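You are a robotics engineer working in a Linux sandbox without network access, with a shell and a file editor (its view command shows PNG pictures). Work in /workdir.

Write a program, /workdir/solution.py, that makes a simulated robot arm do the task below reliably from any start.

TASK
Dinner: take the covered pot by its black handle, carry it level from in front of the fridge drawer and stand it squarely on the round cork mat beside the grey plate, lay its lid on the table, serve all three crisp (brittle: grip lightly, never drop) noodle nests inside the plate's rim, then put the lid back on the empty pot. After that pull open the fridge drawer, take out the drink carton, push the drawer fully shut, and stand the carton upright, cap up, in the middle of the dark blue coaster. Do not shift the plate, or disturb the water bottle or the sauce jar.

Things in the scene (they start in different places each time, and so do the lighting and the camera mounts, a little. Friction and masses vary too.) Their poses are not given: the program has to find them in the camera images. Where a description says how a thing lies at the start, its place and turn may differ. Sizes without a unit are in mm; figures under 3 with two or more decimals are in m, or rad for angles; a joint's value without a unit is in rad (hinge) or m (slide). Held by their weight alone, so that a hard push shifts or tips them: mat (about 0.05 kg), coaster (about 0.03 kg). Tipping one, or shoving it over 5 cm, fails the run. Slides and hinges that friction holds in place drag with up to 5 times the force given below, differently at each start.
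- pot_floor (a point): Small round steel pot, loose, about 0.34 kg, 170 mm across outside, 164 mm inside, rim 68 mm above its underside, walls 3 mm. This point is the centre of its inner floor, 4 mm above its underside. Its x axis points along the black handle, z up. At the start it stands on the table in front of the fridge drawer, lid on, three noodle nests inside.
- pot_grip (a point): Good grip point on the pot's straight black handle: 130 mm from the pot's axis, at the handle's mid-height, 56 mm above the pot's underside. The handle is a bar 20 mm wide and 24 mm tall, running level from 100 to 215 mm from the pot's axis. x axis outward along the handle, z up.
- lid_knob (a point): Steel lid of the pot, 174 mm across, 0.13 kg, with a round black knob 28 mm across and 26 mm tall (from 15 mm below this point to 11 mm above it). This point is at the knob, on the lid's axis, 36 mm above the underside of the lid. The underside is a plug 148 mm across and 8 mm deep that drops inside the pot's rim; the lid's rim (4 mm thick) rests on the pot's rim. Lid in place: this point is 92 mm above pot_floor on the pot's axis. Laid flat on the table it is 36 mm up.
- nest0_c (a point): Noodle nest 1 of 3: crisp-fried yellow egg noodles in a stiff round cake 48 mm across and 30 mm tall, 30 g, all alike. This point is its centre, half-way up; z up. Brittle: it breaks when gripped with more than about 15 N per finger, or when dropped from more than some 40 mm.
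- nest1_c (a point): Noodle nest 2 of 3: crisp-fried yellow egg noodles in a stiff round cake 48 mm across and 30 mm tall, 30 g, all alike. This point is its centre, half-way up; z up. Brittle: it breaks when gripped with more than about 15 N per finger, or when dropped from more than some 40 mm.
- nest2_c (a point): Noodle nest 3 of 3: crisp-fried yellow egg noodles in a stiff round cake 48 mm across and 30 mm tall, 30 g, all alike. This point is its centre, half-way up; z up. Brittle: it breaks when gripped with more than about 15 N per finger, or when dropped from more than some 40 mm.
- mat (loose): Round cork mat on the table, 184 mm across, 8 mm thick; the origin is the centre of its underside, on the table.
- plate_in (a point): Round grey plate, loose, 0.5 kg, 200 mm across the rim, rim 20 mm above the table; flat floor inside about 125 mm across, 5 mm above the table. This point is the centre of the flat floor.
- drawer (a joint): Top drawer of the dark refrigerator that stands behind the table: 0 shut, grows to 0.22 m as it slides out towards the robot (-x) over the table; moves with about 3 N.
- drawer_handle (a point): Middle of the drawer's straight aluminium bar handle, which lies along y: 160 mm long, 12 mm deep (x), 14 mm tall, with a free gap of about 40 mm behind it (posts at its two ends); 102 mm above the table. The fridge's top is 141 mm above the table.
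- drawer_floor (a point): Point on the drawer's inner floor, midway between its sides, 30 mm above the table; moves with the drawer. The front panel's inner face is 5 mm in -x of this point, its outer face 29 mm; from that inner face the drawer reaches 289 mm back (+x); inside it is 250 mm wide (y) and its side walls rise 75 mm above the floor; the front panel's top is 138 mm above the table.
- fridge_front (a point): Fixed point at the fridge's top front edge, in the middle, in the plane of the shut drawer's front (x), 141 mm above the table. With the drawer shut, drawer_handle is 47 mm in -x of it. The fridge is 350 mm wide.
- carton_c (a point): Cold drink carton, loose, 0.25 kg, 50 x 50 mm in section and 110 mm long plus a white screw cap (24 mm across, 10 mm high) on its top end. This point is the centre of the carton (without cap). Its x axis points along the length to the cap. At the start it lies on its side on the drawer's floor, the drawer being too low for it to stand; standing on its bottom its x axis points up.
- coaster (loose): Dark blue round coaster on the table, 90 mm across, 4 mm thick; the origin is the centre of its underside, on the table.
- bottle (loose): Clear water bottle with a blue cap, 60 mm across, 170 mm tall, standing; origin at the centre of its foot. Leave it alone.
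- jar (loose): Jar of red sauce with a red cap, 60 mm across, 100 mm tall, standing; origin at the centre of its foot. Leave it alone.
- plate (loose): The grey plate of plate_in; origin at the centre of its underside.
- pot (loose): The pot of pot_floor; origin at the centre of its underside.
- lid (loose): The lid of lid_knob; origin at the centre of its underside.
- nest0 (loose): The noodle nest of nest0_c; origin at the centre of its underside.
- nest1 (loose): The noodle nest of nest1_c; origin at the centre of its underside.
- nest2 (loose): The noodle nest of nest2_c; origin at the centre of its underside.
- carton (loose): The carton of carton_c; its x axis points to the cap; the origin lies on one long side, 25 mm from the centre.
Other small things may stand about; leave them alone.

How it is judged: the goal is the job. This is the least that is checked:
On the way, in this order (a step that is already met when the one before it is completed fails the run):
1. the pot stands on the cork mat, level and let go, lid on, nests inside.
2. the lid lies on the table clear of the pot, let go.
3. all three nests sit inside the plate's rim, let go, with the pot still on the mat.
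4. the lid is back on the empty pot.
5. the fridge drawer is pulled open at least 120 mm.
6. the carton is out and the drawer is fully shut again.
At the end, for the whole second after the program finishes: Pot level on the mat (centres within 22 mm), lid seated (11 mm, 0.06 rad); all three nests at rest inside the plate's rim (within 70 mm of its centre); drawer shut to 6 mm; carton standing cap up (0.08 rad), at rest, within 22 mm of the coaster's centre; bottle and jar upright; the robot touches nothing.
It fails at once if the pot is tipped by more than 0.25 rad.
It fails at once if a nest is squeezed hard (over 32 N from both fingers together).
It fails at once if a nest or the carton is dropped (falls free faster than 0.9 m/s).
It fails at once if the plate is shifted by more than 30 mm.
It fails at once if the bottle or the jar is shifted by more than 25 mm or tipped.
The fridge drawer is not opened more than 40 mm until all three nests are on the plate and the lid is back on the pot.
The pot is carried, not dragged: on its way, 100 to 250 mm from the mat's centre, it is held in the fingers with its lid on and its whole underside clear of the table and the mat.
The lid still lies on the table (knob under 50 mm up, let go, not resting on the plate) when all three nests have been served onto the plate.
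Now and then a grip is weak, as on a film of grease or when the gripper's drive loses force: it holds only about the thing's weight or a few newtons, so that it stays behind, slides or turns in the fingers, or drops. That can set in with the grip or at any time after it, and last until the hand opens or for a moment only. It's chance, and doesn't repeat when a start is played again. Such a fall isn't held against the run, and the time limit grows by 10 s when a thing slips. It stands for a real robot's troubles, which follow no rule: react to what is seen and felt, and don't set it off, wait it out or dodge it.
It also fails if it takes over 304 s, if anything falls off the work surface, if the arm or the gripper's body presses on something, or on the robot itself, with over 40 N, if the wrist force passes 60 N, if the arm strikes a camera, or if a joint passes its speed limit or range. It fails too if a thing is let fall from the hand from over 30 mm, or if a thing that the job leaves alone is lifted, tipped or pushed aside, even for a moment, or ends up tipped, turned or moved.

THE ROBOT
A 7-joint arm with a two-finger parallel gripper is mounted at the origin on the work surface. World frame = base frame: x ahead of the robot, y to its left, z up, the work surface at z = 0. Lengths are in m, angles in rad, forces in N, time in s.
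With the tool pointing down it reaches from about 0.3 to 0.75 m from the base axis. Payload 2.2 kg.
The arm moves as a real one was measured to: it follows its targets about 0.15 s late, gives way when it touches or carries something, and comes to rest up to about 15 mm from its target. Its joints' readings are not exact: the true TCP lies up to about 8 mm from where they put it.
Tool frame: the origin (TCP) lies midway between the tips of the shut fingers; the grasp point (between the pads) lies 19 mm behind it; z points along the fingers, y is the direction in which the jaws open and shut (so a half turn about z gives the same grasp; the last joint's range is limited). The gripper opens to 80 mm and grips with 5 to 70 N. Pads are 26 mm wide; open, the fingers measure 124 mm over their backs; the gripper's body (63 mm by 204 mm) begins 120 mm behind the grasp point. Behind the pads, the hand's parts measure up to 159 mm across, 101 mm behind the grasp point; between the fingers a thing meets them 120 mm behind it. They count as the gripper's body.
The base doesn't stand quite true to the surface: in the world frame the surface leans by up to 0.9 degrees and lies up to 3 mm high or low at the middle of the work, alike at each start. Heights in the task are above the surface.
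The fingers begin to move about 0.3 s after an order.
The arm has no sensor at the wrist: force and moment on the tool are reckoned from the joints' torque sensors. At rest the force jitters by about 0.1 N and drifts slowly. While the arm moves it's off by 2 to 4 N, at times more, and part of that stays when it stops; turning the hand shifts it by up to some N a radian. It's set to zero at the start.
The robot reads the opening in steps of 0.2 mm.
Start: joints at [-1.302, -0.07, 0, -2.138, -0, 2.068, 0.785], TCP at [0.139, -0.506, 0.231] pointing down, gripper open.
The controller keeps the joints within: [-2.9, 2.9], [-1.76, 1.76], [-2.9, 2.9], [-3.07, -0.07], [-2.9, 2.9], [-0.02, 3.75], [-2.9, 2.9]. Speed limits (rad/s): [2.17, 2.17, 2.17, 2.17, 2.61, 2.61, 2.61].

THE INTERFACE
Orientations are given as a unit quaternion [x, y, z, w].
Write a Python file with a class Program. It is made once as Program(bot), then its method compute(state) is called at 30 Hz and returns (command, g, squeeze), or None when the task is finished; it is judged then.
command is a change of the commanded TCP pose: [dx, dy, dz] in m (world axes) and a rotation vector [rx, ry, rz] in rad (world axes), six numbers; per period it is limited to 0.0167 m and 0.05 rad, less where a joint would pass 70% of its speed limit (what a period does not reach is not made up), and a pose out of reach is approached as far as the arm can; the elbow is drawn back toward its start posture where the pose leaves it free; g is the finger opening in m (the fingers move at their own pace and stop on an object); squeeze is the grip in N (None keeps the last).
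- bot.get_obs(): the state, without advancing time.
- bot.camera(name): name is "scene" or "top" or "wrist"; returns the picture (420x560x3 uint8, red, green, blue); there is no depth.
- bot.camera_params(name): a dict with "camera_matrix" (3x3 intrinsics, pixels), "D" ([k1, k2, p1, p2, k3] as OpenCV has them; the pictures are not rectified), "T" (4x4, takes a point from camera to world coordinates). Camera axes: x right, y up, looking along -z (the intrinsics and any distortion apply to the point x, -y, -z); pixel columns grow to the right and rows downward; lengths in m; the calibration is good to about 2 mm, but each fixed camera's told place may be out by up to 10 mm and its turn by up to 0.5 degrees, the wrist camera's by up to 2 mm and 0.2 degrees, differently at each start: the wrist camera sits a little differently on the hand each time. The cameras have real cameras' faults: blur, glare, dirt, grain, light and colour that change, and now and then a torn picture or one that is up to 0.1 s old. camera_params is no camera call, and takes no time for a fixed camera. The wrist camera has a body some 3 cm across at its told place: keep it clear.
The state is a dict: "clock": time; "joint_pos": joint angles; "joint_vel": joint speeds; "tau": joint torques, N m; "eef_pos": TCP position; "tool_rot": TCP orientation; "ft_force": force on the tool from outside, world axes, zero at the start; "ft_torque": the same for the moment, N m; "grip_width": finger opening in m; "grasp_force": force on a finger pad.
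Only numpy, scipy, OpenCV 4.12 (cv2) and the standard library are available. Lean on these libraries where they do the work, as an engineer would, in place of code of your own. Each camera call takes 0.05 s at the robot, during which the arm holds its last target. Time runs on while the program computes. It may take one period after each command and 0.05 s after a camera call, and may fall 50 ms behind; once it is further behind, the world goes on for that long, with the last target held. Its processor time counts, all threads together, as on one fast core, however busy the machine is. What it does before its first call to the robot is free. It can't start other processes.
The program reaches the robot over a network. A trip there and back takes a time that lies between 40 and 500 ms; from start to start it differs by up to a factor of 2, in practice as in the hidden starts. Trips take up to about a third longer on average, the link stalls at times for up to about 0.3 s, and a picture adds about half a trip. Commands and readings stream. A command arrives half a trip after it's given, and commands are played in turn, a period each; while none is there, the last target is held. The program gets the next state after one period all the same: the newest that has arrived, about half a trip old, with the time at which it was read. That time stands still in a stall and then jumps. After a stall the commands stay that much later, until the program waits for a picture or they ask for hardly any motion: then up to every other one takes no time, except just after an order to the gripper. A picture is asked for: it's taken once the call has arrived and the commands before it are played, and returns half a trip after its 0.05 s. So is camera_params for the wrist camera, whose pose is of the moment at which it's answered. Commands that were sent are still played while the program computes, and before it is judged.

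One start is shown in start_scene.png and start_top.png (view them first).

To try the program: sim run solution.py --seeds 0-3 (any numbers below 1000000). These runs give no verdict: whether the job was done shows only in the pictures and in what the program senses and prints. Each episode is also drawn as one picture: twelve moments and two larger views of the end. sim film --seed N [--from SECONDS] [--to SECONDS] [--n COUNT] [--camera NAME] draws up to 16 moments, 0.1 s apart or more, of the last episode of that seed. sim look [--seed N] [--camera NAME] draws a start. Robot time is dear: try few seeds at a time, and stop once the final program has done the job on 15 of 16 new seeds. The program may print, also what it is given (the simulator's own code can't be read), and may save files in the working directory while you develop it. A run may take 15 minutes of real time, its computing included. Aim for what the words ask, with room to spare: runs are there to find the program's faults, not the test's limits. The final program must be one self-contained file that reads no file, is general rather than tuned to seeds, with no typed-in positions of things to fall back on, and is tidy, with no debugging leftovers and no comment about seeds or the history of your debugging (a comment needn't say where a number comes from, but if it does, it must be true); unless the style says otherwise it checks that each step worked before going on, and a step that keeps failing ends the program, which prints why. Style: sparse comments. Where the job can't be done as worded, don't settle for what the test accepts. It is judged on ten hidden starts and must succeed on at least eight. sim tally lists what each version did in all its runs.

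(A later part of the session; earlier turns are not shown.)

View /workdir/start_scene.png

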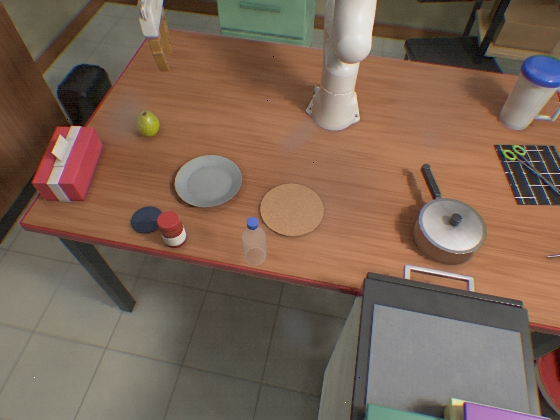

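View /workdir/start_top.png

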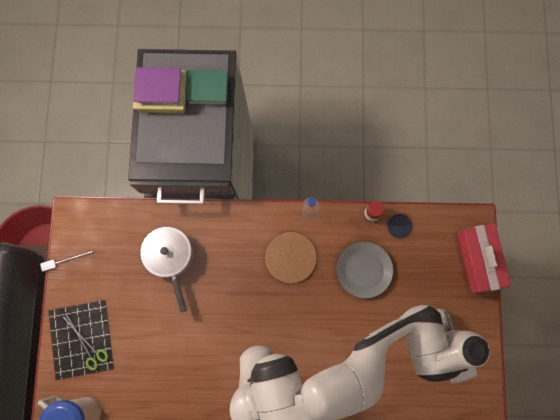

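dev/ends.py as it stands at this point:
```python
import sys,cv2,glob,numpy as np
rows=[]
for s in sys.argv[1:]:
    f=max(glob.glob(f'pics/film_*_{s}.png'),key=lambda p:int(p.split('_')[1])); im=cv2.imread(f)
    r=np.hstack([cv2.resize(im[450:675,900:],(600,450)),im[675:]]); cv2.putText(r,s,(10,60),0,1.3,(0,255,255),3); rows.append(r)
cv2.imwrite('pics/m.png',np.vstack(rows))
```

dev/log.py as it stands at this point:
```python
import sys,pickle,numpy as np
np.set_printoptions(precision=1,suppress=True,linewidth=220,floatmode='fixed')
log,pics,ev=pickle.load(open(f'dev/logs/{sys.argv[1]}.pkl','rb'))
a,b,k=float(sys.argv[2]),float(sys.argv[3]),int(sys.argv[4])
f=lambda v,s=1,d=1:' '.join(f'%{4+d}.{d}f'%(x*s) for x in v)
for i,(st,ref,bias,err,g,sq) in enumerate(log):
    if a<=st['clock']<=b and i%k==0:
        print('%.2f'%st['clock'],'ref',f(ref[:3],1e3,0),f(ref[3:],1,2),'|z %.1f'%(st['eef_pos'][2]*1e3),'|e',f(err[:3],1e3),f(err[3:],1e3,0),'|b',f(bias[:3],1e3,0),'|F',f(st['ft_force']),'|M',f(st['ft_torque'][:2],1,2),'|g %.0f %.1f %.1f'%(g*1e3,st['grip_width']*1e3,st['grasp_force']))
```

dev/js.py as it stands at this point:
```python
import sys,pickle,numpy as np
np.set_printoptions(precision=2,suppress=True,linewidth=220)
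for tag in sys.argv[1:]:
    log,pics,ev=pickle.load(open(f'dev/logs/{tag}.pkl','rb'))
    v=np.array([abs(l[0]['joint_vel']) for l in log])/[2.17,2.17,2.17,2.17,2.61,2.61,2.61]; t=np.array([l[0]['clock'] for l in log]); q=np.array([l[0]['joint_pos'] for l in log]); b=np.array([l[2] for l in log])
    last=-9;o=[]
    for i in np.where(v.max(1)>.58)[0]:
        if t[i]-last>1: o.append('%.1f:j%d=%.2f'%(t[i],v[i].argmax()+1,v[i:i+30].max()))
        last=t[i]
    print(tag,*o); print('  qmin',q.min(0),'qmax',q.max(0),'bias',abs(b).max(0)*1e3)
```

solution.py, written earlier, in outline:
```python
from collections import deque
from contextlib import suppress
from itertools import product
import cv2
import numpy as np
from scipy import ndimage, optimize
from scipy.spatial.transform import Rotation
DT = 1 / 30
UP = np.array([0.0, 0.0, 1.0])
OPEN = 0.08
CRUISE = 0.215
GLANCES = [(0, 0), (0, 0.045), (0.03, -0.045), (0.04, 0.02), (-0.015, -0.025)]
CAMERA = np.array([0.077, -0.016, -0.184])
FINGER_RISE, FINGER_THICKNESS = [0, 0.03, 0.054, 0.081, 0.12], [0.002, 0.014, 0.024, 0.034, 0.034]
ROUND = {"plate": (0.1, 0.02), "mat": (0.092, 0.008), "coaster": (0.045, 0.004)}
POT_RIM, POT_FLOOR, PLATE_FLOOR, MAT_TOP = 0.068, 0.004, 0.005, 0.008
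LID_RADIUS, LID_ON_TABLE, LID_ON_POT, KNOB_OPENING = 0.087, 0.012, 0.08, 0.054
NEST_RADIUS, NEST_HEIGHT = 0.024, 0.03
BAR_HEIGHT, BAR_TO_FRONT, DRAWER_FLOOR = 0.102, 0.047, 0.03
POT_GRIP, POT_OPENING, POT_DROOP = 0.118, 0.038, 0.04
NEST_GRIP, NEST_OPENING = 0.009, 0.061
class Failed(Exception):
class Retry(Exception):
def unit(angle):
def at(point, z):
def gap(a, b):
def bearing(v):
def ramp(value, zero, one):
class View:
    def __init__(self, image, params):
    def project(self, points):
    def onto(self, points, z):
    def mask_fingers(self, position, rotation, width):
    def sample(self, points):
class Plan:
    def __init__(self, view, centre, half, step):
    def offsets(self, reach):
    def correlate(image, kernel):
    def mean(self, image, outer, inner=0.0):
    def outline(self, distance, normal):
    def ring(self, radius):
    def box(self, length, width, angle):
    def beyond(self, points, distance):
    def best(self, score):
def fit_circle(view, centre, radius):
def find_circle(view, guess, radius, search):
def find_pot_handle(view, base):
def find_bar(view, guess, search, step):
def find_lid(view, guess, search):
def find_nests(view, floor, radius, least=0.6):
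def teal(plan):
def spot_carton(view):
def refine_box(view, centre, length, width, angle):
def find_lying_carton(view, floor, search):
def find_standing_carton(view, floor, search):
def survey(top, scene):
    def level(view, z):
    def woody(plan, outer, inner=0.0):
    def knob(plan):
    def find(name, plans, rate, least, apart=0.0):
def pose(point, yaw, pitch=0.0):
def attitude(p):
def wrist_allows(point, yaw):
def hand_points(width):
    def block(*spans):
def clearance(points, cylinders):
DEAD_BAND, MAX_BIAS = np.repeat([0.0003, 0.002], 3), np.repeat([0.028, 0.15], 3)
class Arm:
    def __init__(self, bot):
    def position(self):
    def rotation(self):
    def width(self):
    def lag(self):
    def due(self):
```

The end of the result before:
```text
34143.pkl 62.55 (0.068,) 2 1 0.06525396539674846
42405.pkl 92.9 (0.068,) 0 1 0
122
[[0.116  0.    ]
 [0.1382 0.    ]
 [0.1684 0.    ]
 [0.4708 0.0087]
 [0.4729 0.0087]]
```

```bash
cd /workdir && md5sum solution.py && time sim run solution.py --seeds 400-407
```

```text
c5a3720913c79dc55ed5f000df29a1f5  solution.py
seed 400: ran (189.79 s, 3.18 s of it while the program computed)
  peaks (forces smoothed over 0.04 s; joint_speed as a share of its limit): {'wrist_N': 28.74, 'joint_speed': 0.53}
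  printed:
    Dinner is served.
seed 401: ran (201.37 s, 3.48 s of it while the program computed)
  peaks (forces smoothed over 0.04 s; joint_speed as a share of its limit): {'wrist_N': 29.59, 'joint_speed': 0.55}
  printed:
    Dinner is served.
seed 402: ran (194.2 s, 3.45 s of it while the program computed)
  peaks (forces smoothed over 0.04 s; joint_speed as a share of its limit): {'wrist_N': 27.88, 'joint_speed': 0.53}
  printed:
    Dinner is served.
seed 403: ran (193.42 s, 3.22 s of it while the program computed)
  peaks (forces smoothed over 0.04 s; joint_speed as a share of its limit): {'wrist_N': 30.2, 'joint_speed': 0.6}
  printed:
    Dinner is served.
seed 404: ran (191.02 s, 3.54 s of it while the program computed)
  peaks (forces smoothed over 0.04 s; joint_speed as a share of its limit): {'wrist_N': 28.14, 'joint_speed': 0.54}
  printed:
    Dinner is served.
seed 405: ran (191.26 s, 3.85 s of it while the program computed)
  peaks (forces smoothed over 0.04 s; joint_speed as a share of its limit): {'wrist_N': 25.73, 'joint_speed': 0.54}
  printed:
    Dinner is served.
seed 406: ran (233.05 s, 4.7 s of it while the program computed)
  peaks (forces smoothed over 0.04 s; joint_speed as a share of its limit): {'wrist_N': 29.44, 'joint_speed': 0.57}
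  printed:
    remove_lid: the grip is weak
    Dinner is served.
seed 407: ran (198.04 s, 3.6 s of it while the program computed)
  peaks (forces smoothed over 0.04 s; joint_speed as a share of its limit): {'wrist_N': 28.51, 'joint_speed': 0.58}
  printed:
    Dinner is served.
seed 400 drawn, picture: /workdir/pics/film_44_400.png
seed 401 drawn, picture: /workdir/pics/film_44_401.png
seed 402 drawn, picture: /workdir/pics/film_44_402.png
seed 403 drawn, picture: /workdir/pics/film_44_403.png
seed 404 drawn, picture: /workdir/pics/film_44_404.png
seed 405 drawn, picture: /workdir/pics/film_44_405.png
seed 406 drawn, picture: /workdir/pics/film_44_406.png
seed 407 drawn, picture: /workdir/pics/film_44_407.png
8 run

real	12m8.939s
user	0m0.098s
sys	0m0.014s
```

```bash
cd /workdir && time sim run solution.py --seeds 408-415; sim tally | tail -1; python3 dev/ends.py 400 401 402 403; cp pics/m.png pics/m1.png; python3 dev/ends.py 404 405 406 407; cp pics/m.png pics/m2.png;  python3 dev/ends.py 408 409 410 411; cp pics/m.png pics/m3.png; python3 dev/ends.py 412 413 414 415; cp pics/m.png pics/m4.png
```

View /workdir/pics/film_44_406.png

```text
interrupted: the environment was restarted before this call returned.
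```

```text
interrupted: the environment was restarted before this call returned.
```

Call bash:
```json
{"restart": true}
```

```bash
cd /workdir; md5sum solution.py; python3 -c "import solution" && echo imports; grep -n -i -E 'debug|seed|open\(|pickle|print\(' solution.py; timeout 30 sim tally | tail -5; ls -lt pics | head -14; pgrep -af 'sim run' | head; grep -l 'seed 408' /tmp/bash_jobs.*/*/stdout 2>/dev/null | xargs -r cat; python3 dev/ends.py 400 401 402 403; cp pics/m.png pics/m1.png; python3 dev/ends.py 404 405 406 407; cp pics/m.png pics/m2.png
```

```text
c5a3720913c79dc55ed5f000df29a1f5  solution.py
imports
588:            print("Dinner is served.")
590:            print("Stopped:", reason)
599:                print(reason)
version 13, dev/dbg.py: 4 runs, on seeds 201-204; peak wrist force 31 N, highest fall 0 mm, largest shift of a thing to be left alone 1 mm
version 14, solution.py: 8 runs, on seeds 300-307; peak wrist force 31 N, highest fall 0 mm, largest shift of a thing to be left alone 0 mm
version 15, dev/fS1.py: 1 runs, on seeds 305; peak wrist force 2 N, highest fall 0 mm, largest shift of a thing to be left alone 0 mm
version 16, dev/fS2.py: 1 runs, on seeds 304; peak wrist force 10 N, highest fall 0 mm, largest shift of a thing to be left alone 0 mm
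version 17, solution.py as it stands: 16 runs, on seeds 400-415; peak wrist force 34 N, highest fall 13 mm, largest shift of a thing to be left alone 1 mm
total 112364
-rw-r--r-- 1 agent agent 1844511 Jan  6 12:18 film_44_407.png
-rw-r--r-- 1 agent agent 1862700 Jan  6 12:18 film_44_406.png
-rw-r--r-- 1 agent agent 1886464 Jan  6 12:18 film_44_405.png
-rw-r--r-- 1 agent agent 1910003 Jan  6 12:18 film_44_404.png
-rw-r--r-- 1 agent agent 1856165 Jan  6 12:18 film_44_403.png
-rw-r--r-- 1 agent agent 1915388 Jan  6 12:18 film_44_402.png
-rw-r--r-- 1 agent agent 1885983 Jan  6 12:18 film_44_401.png
-rw-r--r-- 1 agent agent 1852298 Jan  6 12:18 film_44_400.png
-rw-r--r-- 1 agent agent 2676314 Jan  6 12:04 m.png
-rw-r--r-- 1 agent agent 1202527 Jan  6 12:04 m1.png
-rw-r--r-- 1 agent agent 1804393 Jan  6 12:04 film_36_304.png
-rw-r--r-- 1 agent agent 1760334 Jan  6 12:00 film_35_305.png
-rw-r--r-- 1 agent agent 1894672 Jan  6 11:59 film_34_307.png
seed 408: ran (201.18 s, 3.57 s of it while the program computed)
  peaks (forces smoothed over 0.04 s; joint_speed as a share of its limit): {'wrist_N': 30.46, 'joint_speed': 0.53}
  printed:
    Dinner is served.
seed 409: ran (197.17 s, 3.73 s of it while the program computed)
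  peaks (forces smoothed over 0.04 s; joint_speed as a share of its limit): {'wrist_N': 29.18, 'joint_speed': 0.53}
  printed:
    Dinner is served.
seed 410: ran (18.61 s, 3.52 s of it while the program computed)
  peaks (forces smoothed over 0.04 s; joint_speed as a share of its limit): {'wrist_N': 0.09, 'joint_speed': 0.0}
  printed:
    find_things: the pot's handle is not in sight
    find_things: the pot's handle is not in sight
    find_things: the pot's handle is not in sight
    find_things: the pot's handle is not in sight
    find_things: the pot's handle is not in sight
    Stopped: find_things: the pot's handle is not in sight (5 tries)
seed 411: ran (89.33 s, 1.71 s of it while the program computed)
  peaks (forces smoothed over 0.04 s; joint_speed as a share of its limit): {'wrist_N': 8.31, 'joint_speed': 0.7}
  printed:
    serve_nest: the fingers met something on the way in
    serve_nest: the fingers met something on the way in
    serve_nest: the fingers met something on the way in
    serve_nest: the fingers met something on the way in
    serve_nest: the fingers met something on the way in
    Stopped: serve_nest: the fingers met something on the way in (5 tries)
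seed 412: ran (226.22 s, 3.63 s of it while the program computed)
  peaks (forces smoothed over 0.04 s; joint_speed as a share of its limit): {'wrist_N': 29.9, 'joint_speed': 0.62}
  printed:
    serve_nest: the nest slipped out
    Dinner is served.
seed 413: ran (197.22 s, 3.38 s of it while the program computed)
  peaks (forces smoothed over 0.04 s; joint_speed as a share of its limit): {'wrist_N': 30.02, 'joint_speed': 0.58}
  printed:
    Dinner is served.
```

```bash
cd /workdir && cp solution.py dev/v17.py; (timeout 50 sim film --seed 410 --n 1 --from 0 --to 0.1 --camera top & timeout 50 sim film --seed 411 --from 44 --to 62 --n 6 --camera wrist & timeout 50 sim film --seed 414 --n 6 & timeout 50 sim film --seed 415 --n 6 & wait); python3 - <<'EOF'
import cv2,glob,numpy as np
ims=[]
for s in (410,411,414,415):
    for f in glob.glob(f'pics/part_*_{s}.png'):
        im=cv2.imread(f); im=cv2.resize(im,None,fx=min(1,1400/im.shape[1]),fy=min(1,1400/im.shape[1])); cv2.putText(im,str(s),(10,50),0,1,(0,255,255),2)
        ims.append(np.pad(im,((0,0),(0,max(0,1400-im.shape[1])),(0,0)))[:,:1400])
if ims: cv2.imwrite('pics/m3.png',np.vstack(ims))
a=[cv2.resize(cv2.imread(f'pics/m{i}.png'),None,fx=.55,fy=.55,interpolation=cv2.INTER_AREA) for i in (1,2)]
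cv2.imwrite('pics/m4.png',np.hstack(a))
EOF
```

View /workdir/pics/m3.png

View /workdir/pics/m4.png

```text
picture: /workdir/pics/part_1_410.png
picture: /workdir/pics/part_2_414.png
picture: /workdir/pics/part_3_415.png
picture: /workdir/pics/part_4_411.png
```

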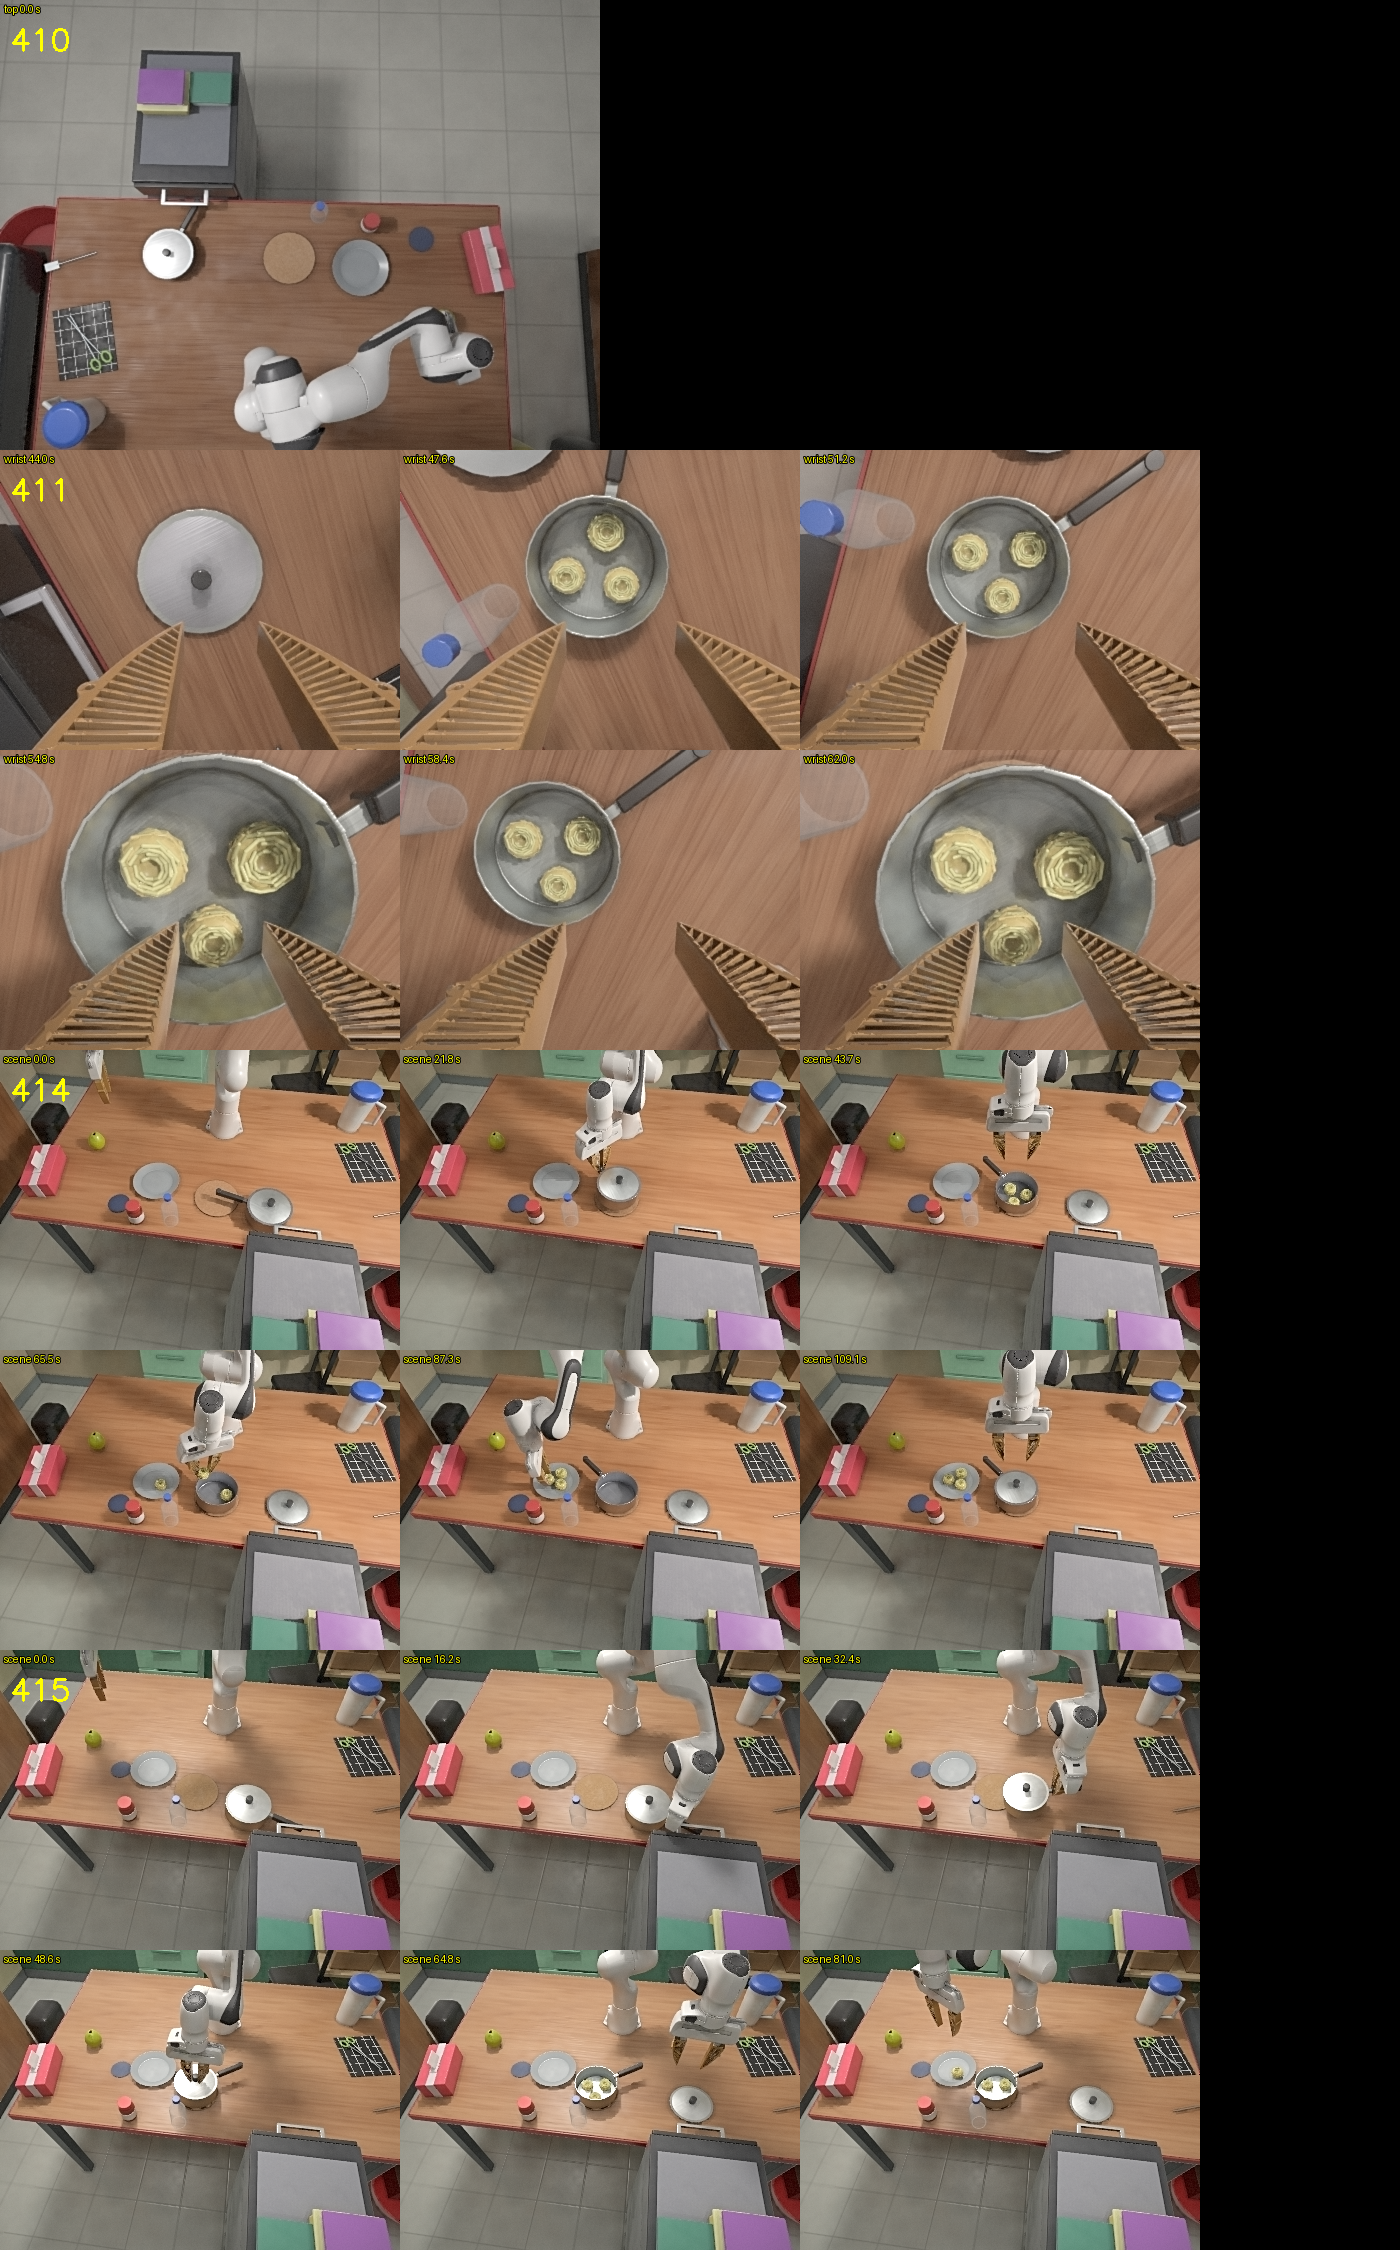

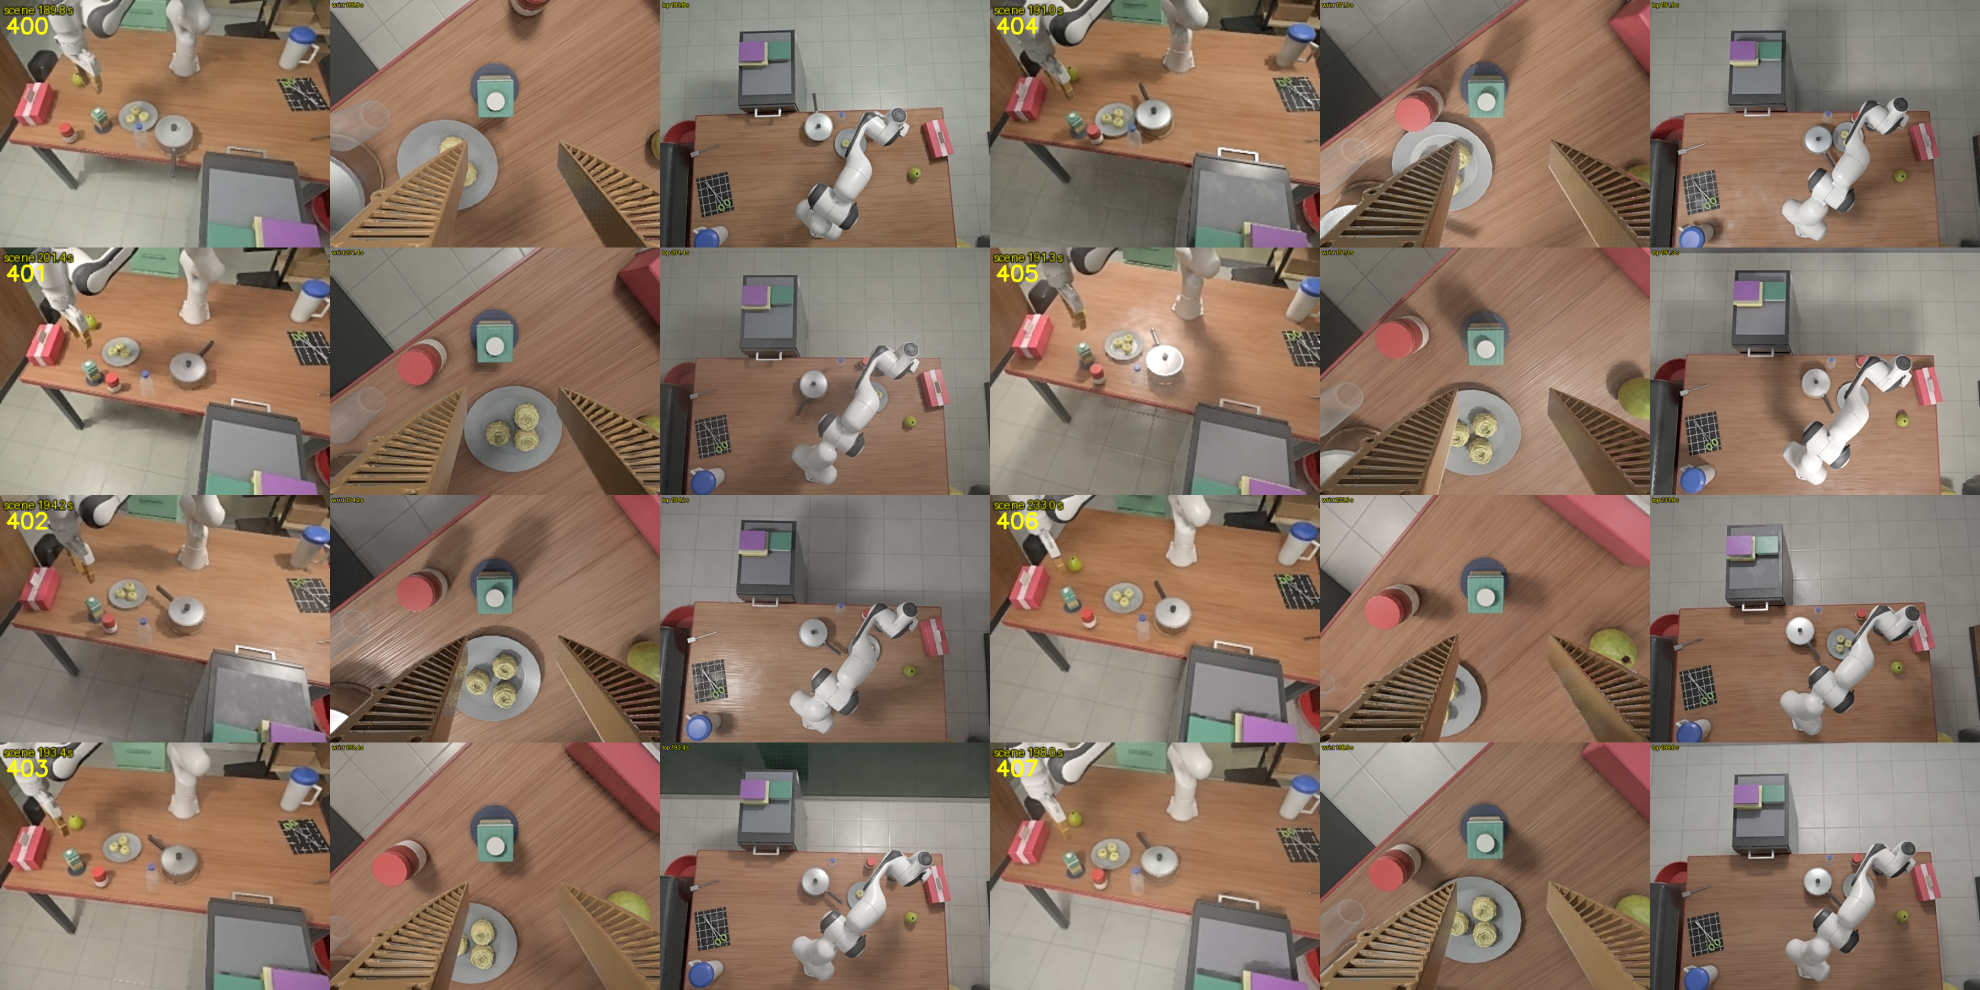

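```bash
cd /workdir && (cat dev/dbg.py; cat <<'EOF'
def _rec(self):
    raise Failed('cut short')
    yield
Program.recover = _rec
EOF
) > dev/fS3.py; timeout 190 sim run dev/fS3.py --seeds 410,411 > /tmp/c.txt 2>&1; cat /tmp/c.txt
T0=$(grep -m1 ' tag ' /tmp/c.txt | awk '{print $3}'); T1=$(grep ' tag ' /tmp/c.txt | tail -1 | awk '{print $3}'); E=$(grep -m1 'met something' /tmp/c.txt | awk '{print $1}')
python3 dev/log.py $T1 $(python3 -c "print($E-4.2)") $E 3; python3 dev/js.py $T1
python3 - <<EOF
import sys,pickle; sys.path.insert(0,'.')
from solution import *
log,pics,ev=pickle.load(open('dev/logs/$T0.pkl','rb'))
top,sc=View(pics[0][2],pics[0][4]),View(pics[1][2],pics[1][4]); t=survey(top,sc); print(t)
for z in (0,): print(find_pot_handle(top,at(t['pot'],z)),find_pot_handle(sc,at(t['pot'],z)))
for v in (top,sc):
  c=[(find_pot_handle(v,at(t['pot'],0)+(x,y,0)),x,y) for x in (-.012,-.006,0,.006,.012) for y in (-.012,-.006,0,.006,.012)]; print(sorted(c,key=lambda q:-q[0][1])[:3])
EOF
```

```text
seed 410: ran (2.93 s, 0.52 s of it while the program computed)
  peaks (forces smoothed over 0.04 s; joint_speed as a share of its limit): {'wrist_N': 0.07, 'joint_speed': 0.0}
  printed:
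    0.0 >> find_things
    0.0 find_things: the pot's handle is not in sight
    0.0 Stopped: cut short
    0.0 tag 8903
    1.6 end; trip 0.050 wall 7 pics 2 picwall 2 cpu 4
seed 411: ran (58.31 s, 0.79 s of it while the program computed)
  peaks (forces smoothed over 0.04 s; joint_speed as a share of its limit): {'wrist_N': 8.31, 'joint_speed': 0.7}
  printed:
    0.0 >> find_things
    0.0 >> measure_things
    0.0 tag 40360
    8.5 >> move_pot
    17.5   pick pot's handle [ 0.486  0.142  0.042 -1.361 -0.   ] err [-0.7 -0.5  0.5] w 17.6 f 70.0
    25.8   down dz -0.6 dxy [ 0.4 -1.7]
    30.2 >> remove_lid
    34.2   pick lid's knob [ 0.418 -0.13   0.094 -2.     0.   ] err [ 0.5  0.2 -0.5] w 25.0 f 40.0
    41.3   down dz -0.4 dxy [-0.1 -9.5]
    45.0 >> serve_nest
    56.5 serve_nest: the fingers met something on the way in
    56.5 Stopped: cut short
    57.0 end; trip 0.053 wall 150 pics 11 picwall 26 cpu 9
seed 410 drawn, picture: /workdir/pics/film_54_410.png
seed 411 drawn, picture: /workdir/pics/film_54_411.png
2 run
52.36 ref  401  -99   56  -1.20  -0.14 |z 76.9 |e   1.4   8.5  -4.1   10   -5   -2 |b   10   28    1 |F  -4.8   0.7  -0.6 |M  -0.16   0.37 |g 61 61.0 0.0
52.46 ref  401  -99   56  -1.20  -0.14 |z 63.1 |e   0.8   8.7  -2.8    5   -6   -3 |b   10   28    1 |F  -3.7  -2.1   0.6 |M  -0.59   0.43 |g 61 61.0 0.0
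52.56 ref  401  -99   56  -1.20  -0.14 |z 56.3 |e   0.0   9.0  -0.2    4   -5   -2 |b   10   28    1 |F  -3.9  -0.9   1.2 |M  -0.57   0.58 |g 61 61.0 0.0
52.66 ref  401  -99   56  -1.20  -0.14 |z 56.0 |e  -1.0   9.3   0.2    3   -2   -2 |b   10   28    1 |F  -4.4  -1.0   1.5 |M  -0.49   0.55 |g 61 61.0 0.0
52.76 ref  401  -99   56  -1.20  -0.14 |z 56.6 |e  -2.2   9.5  -0.5    2    0   -2 |b   10   28    1 |F  -3.4  -1.4   0.2 |M  -0.39   0.26 |g 61 61.0 0.0
52.86 ref  401  -99   56  -1.20  -0.14 |z 56.8 |e  -2.4   9.4  -0.6    2    1   -2 |b    9   28    1 |F  -3.7  -1.1  -0.1 |M  -0.34   0.29 |g 61 61.0 0.0
52.96 ref  401  -99   56  -1.20  -0.14 |z 56.8 |e  -2.4   9.5  -0.6    2    1   -2 |b    9   28    1 |F  -3.9  -1.0  -0.1 |M  -0.33   0.28 |g 61 61.0 0.0
53.06 ref  401  -99   56  -1.20  -0.14 |z 56.8 |e  -2.4   9.7  -0.6    1    1   -2 |b    8   28    1 |F  -4.1  -1.1  -0.1 |M  -0.34   0.31 |g 61 61.0 0.0
53.16 ref  401  -99   56  -1.20  -0.14 |z 56.8 |e  -2.3   9.9  -0.6    1    1   -2 |b    7   28    1 |F  -3.5  -1.1   0.2 |M  -0.35   0.27 |g 61 61.0 0.0
53.26 ref  401  -99   56  -1.20  -0.14 |z 56.8 |e  -2.3  10.0  -0.6    1    1   -2 |b    7   28    1 |F  -3.7  -1.0   0.0 |M  -0.34   0.29 |g 61 61.0 0.0
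53.36 ref  401  -99   56  -1.20  -0.14 |z 56.8 |e  -2.3  10.2  -0.6    1    1   -2 |b    6   28    1 |F  -3.6  -0.8   0.0 |M  -0.33   0.27 |g 61 61.0 0.0
53.46 ref  401  -99   56  -1.20  -0.14 |z 56.7 |e  -2.1  10.3  -0.6    1    1   -2 |b    6   28    1 |F  -3.4  -0.9   0.1 |M  -0.35   0.27 |g 61 61.0 0.0
53.56 ref  401  -99   56  -1.20  -0.14 |z 56.5 |e  -1.6  10.3  -0.3    1    1   -2 |b    5   28    1 |F  -3.0  -1.1   0.7 |M  -0.41   0.29 |g 61 61.0 0.0
53.66 ref  401  -99   56  -1.20  -0.14 |z 56.1 |e  -1.0  10.2   0.1    0   -0   -2 |b    5   28    1 |F  -2.5  -0.8   0.6 |M  -0.38   0.25 |g 61 61.0 0.0
53.76 ref  401  -99   56  -1.20  -0.14 |z 55.8 |e  -0.5  10.2   0.3   -0   -1   -2 |b    5   28    1 |F  -2.8  -1.0   0.4 |M  -0.38   0.22 |g 61 61.0 0.0
53.86 ref  401  -99   55  -1.20  -0.14 |z 55.7 |e  -0.2  10.2   0.5   -0   -1   -2 |b    5   28    1 |F  -2.2  -0.9   0.7 |M  -0.40   0.22 |g 61 61.0 0.0
53.96 ref  401  -99   53  -1.20  -0.14 |z 55.6 |e  -0.1  10.2   0.5   -0   -2   -2 |b    5   28    1 |F  -2.5  -0.8   0.9 |M  -0.41   0.25 |g 61 61.0 0.0
54.06 ref  401  -98   49  -1.20  -0.14 |z 55.4 |e   0.1  10.1   0.3   -1   -2   -2 |b    5   28    1 |F  -2.2  -1.0   1.2 |M  -0.44   0.23 |g 61 61.0 0.0
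54.16 ref  401  -98   45  -1.20  -0.14 |z 54.7 |e   0.8   9.7  -0.8   -2   -3   -2 |b    5   28    1 |F  -1.5  -0.9   0.8 |M  -0.41   0.15 |g 61 61.0 0.0
54.26 ref  400  -97   41  -1.20  -0.14 |z 53.3 |e   1.7   9.3  -2.5   -2   -2   -2 |b    5   28    1 |F  -2.1   0.0   0.2 |M  -0.25   0.12 |g 61 61.0 0.0
54.36 ref  400  -96   36  -1.20  -0.14 |z 51.1 |e   2.7   8.8  -4.4   -2    0   -2 |b    6   28    1 |F  -3.3   0.3   0.4 |M  -0.22   0.26 |g 61 61.0 0.0
54.46 ref  400  -96   32  -1.20  -0.14 |z 47.7 |e   3.1   8.5  -5.6   -1    2   -2 |b    7   28    1 |F  -4.2  -0.1   0.3 |M  -0.25   0.36 |g 61 61.0 0.0
54.56 ref  400  -95   28  -1.20  -0.14 |z 43.3 |e   3.0   8.3  -5.8   -1    3   -2 |b    8   28    1 |F  -2.5   0.1   0.3 |M  -0.24   0.18 |g 61 61.0 0.0
54.66 ref  400  -95   26  -1.20  -0.14 |z 38.5 |e   2.3   8.3  -5.5   -2    3   -2 |b    8   28    1 |F  -1.9   0.0   0.9 |M  -0.29   0.20 |g 61 61.0 0.0
54.76 ref  399  -95   25  -1.20  -0.14 |z 34.0 |e   1.7   8.4  -4.8   -2    3   -2 |b    9   28    1 |F  -1.9  -0.5   0.5 |M  -0.36   0.18 |g 61 61.0 0.0
54.86 ref  399  -95   24  -1.20  -0.14 |z 30.5 |e   1.2   8.4  -4.2   -2    3   -2 |b    9   28    1 |F  -1.4  -0.5   0.2 |M  -0.33   0.10 |g 61 61.0 0.0
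54.96 ref  399  -95   24  -1.20  -0.14 |z 28.5 |e   0.9   8.4  -3.9   -1    4   -2 |b    9   28    0 |F  -1.7  -0.5  -1.0 |M  -0.22  -0.01 |g 61 61.0 0.0
55.06 ref  399  -95   24  -1.20  -0.14 |z 28.1 |e   0.6   8.5  -3.6   -1    4   -2 |b    9   28   -1 |F  -1.7  -0.4  -0.7 |M  -0.23   0.01 |g 61 61.0 0.0
55.16 ref  399  -95   24  -1.20  -0.14 |z 28.2 |e   0.4   8.5  -3.7   -0    5   -2 |b    9   28   -2 |F  -1.7  -0.6  -0.7 |M  -0.23  -0.01 |g 61 61.0 0.0
55.26 ref  399  -95   24  -1.20  -0.14 |z 28.0 |e   0.3   8.5  -3.5   -0    5   -2 |b    9   28   -3 |F  -2.2  -0.8  -0.5 |M  -0.27   0.05 |g 61 61.0 0.0
55.36 ref  399  -95   24  -1.20  -0.14 |z 27.3 |e   0.4   8.5  -2.8   -0    5   -2 |b    9   28   -4 |F  -1.6  -0.2  -0.4 |M  -0.23   0.01 |g 61 61.0 0.0
55.46 ref  399  -95   24  -1.20  -0.14 |z 26.2 |e   0.6   8.4  -1.7   -0    4   -2 |b   10   28   -4 |F  -1.5  -0.4  -0.0 |M  -0.28   0.04 |g 61 61.0 0.0
55.56 ref  399  -95   24  -1.20  -0.14 |z 25.1 |e   0.7   8.4  -0.6   -0    3   -2 |b   10   28   -4 |F  -1.7  -0.9  -0.1 |M  -0.33   0.07 |g 61 61.0 0.0
55.66 ref  399  -95   24  -1.20  -0.14 |z 24.4 |e   0.5   8.4   0.1   -0    2   -2 |b   10   28   -4 |F  -1.4  -1.0   0.1 |M  -0.36   0.06 |g 61 61.0 0.0
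55.76 ref  399  -95   24  -1.20  -0.14 |z 24.0 |e   0.3   8.5   0.5   -0    2   -2 |b   10   28   -4 |F  -1.5  -1.1   0.1 |M  -0.36   0.06 |g 61 61.0 0.0
55.86 ref  399  -95   25  -1.20  -0.14 |z 23.9 |e   0.1   8.5   0.5   -0    2   -2 |b   10   28   -4 |F  -1.8  -0.8  -0.1 |M  -0.32   0.08 |g 61 61.0 0.0
55.96 ref  400  -95   28  -1.20  -0.14 |z 24.0 |e  -0.1   8.6   0.5   -0    2   -2 |b   10   28   -4 |F  -1.5  -0.9  -0.0 |M  -0.32   0.07 |g 61 61.0 0.0
56.06 ref  400  -96   34  -1.20  -0.14 |z 24.1 |e  -0.3   8.6   0.4   -0    2   -2 |b   10   28   -4 |F  -1.7  -0.9  -0.2 |M  -0.33   0.08 |g 61 61.0 0.0
56.16 ref  400  -97   41  -1.20  -0.14 |z 24.7 |e  -1.4   8.8   1.8    0    4   -2 |b   10   28   -4 |F  -2.0  -0.5  -1.2 |M  -0.20   0.02 |g 61 61.0 0.0
56.26 ref  401  -98   48  -1.20  -0.14 |z 26.5 |e  -4.5   9.2   5.1    2   10   -2 |b    9   28   -3 |F  -2.4  -0.1  -0.7 |M  -0.19   0.09 |g 61 61.0 0.0
56.36 ref  401  -99   53  -1.20  -0.14 |z 29.8 |e  -8.8  10.1   8.6    5   19   -1 |b    7   28   -3 |F  -2.1  -0.1  -0.8 |M  -0.19   0.06 |g 61 61.0 0.0
56.46 ref  401  -99   56  -1.20  -0.14 |z 35.3 |e -11.3  10.7  10.3    6   25    1 |b    4   28   -2 |F  -1.9   0.0  -0.4 |M  -0.22   0.09 |g 61 61.0 0.0
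40360 36.6:j3=0.70
  qmin [-1.35 -0.83 -0.24 -2.67 -0.05  1.78  0.66] qmax [ 0.22  0.37  1.97 -1.6   0.91  2.63  2.9 ] bias [16.37 28.   12.83 37.78 46.01 25.46]
{'pot': array([0.423, 0.395, 0.072]), 'plate': array([ 0.39 , -0.277,  0.012]), 'mat': array([ 0.42 , -0.022,  0.012]), 'coaster': array([ 0.492, -0.493,  0.012]), 'jar': array([ 0.543, -0.307,  0.1  ]), 'bottle': array([ 0.576, -0.127,  0.17 ]), 'bar': array([0.593, 0.342, 0.102])}
(np.float64(5.820673055401088), 0.03961300104856491) (np.float64(5.672320068981571), 0.06370314955711365)
[((np.float64(5.768313177841259), 0.05504728481173515), -0.006, 0.012), ((np.float64(5.803219762881146), 0.05424557253718376), -0.006, 0.006), ((np.float64(5.855579640440975), 0.054178863763809204), -0.012, 0)]
[((np.float64(5.768313177841259), 0.0964406207203865), -0.012, -0.012), ((np.float64(5.750859885321315), 0.09140248596668243), -0.006, -0.012), ((np.float64(5.733406592801373), 0.08909158408641815), -0.012, -0.006)]
```

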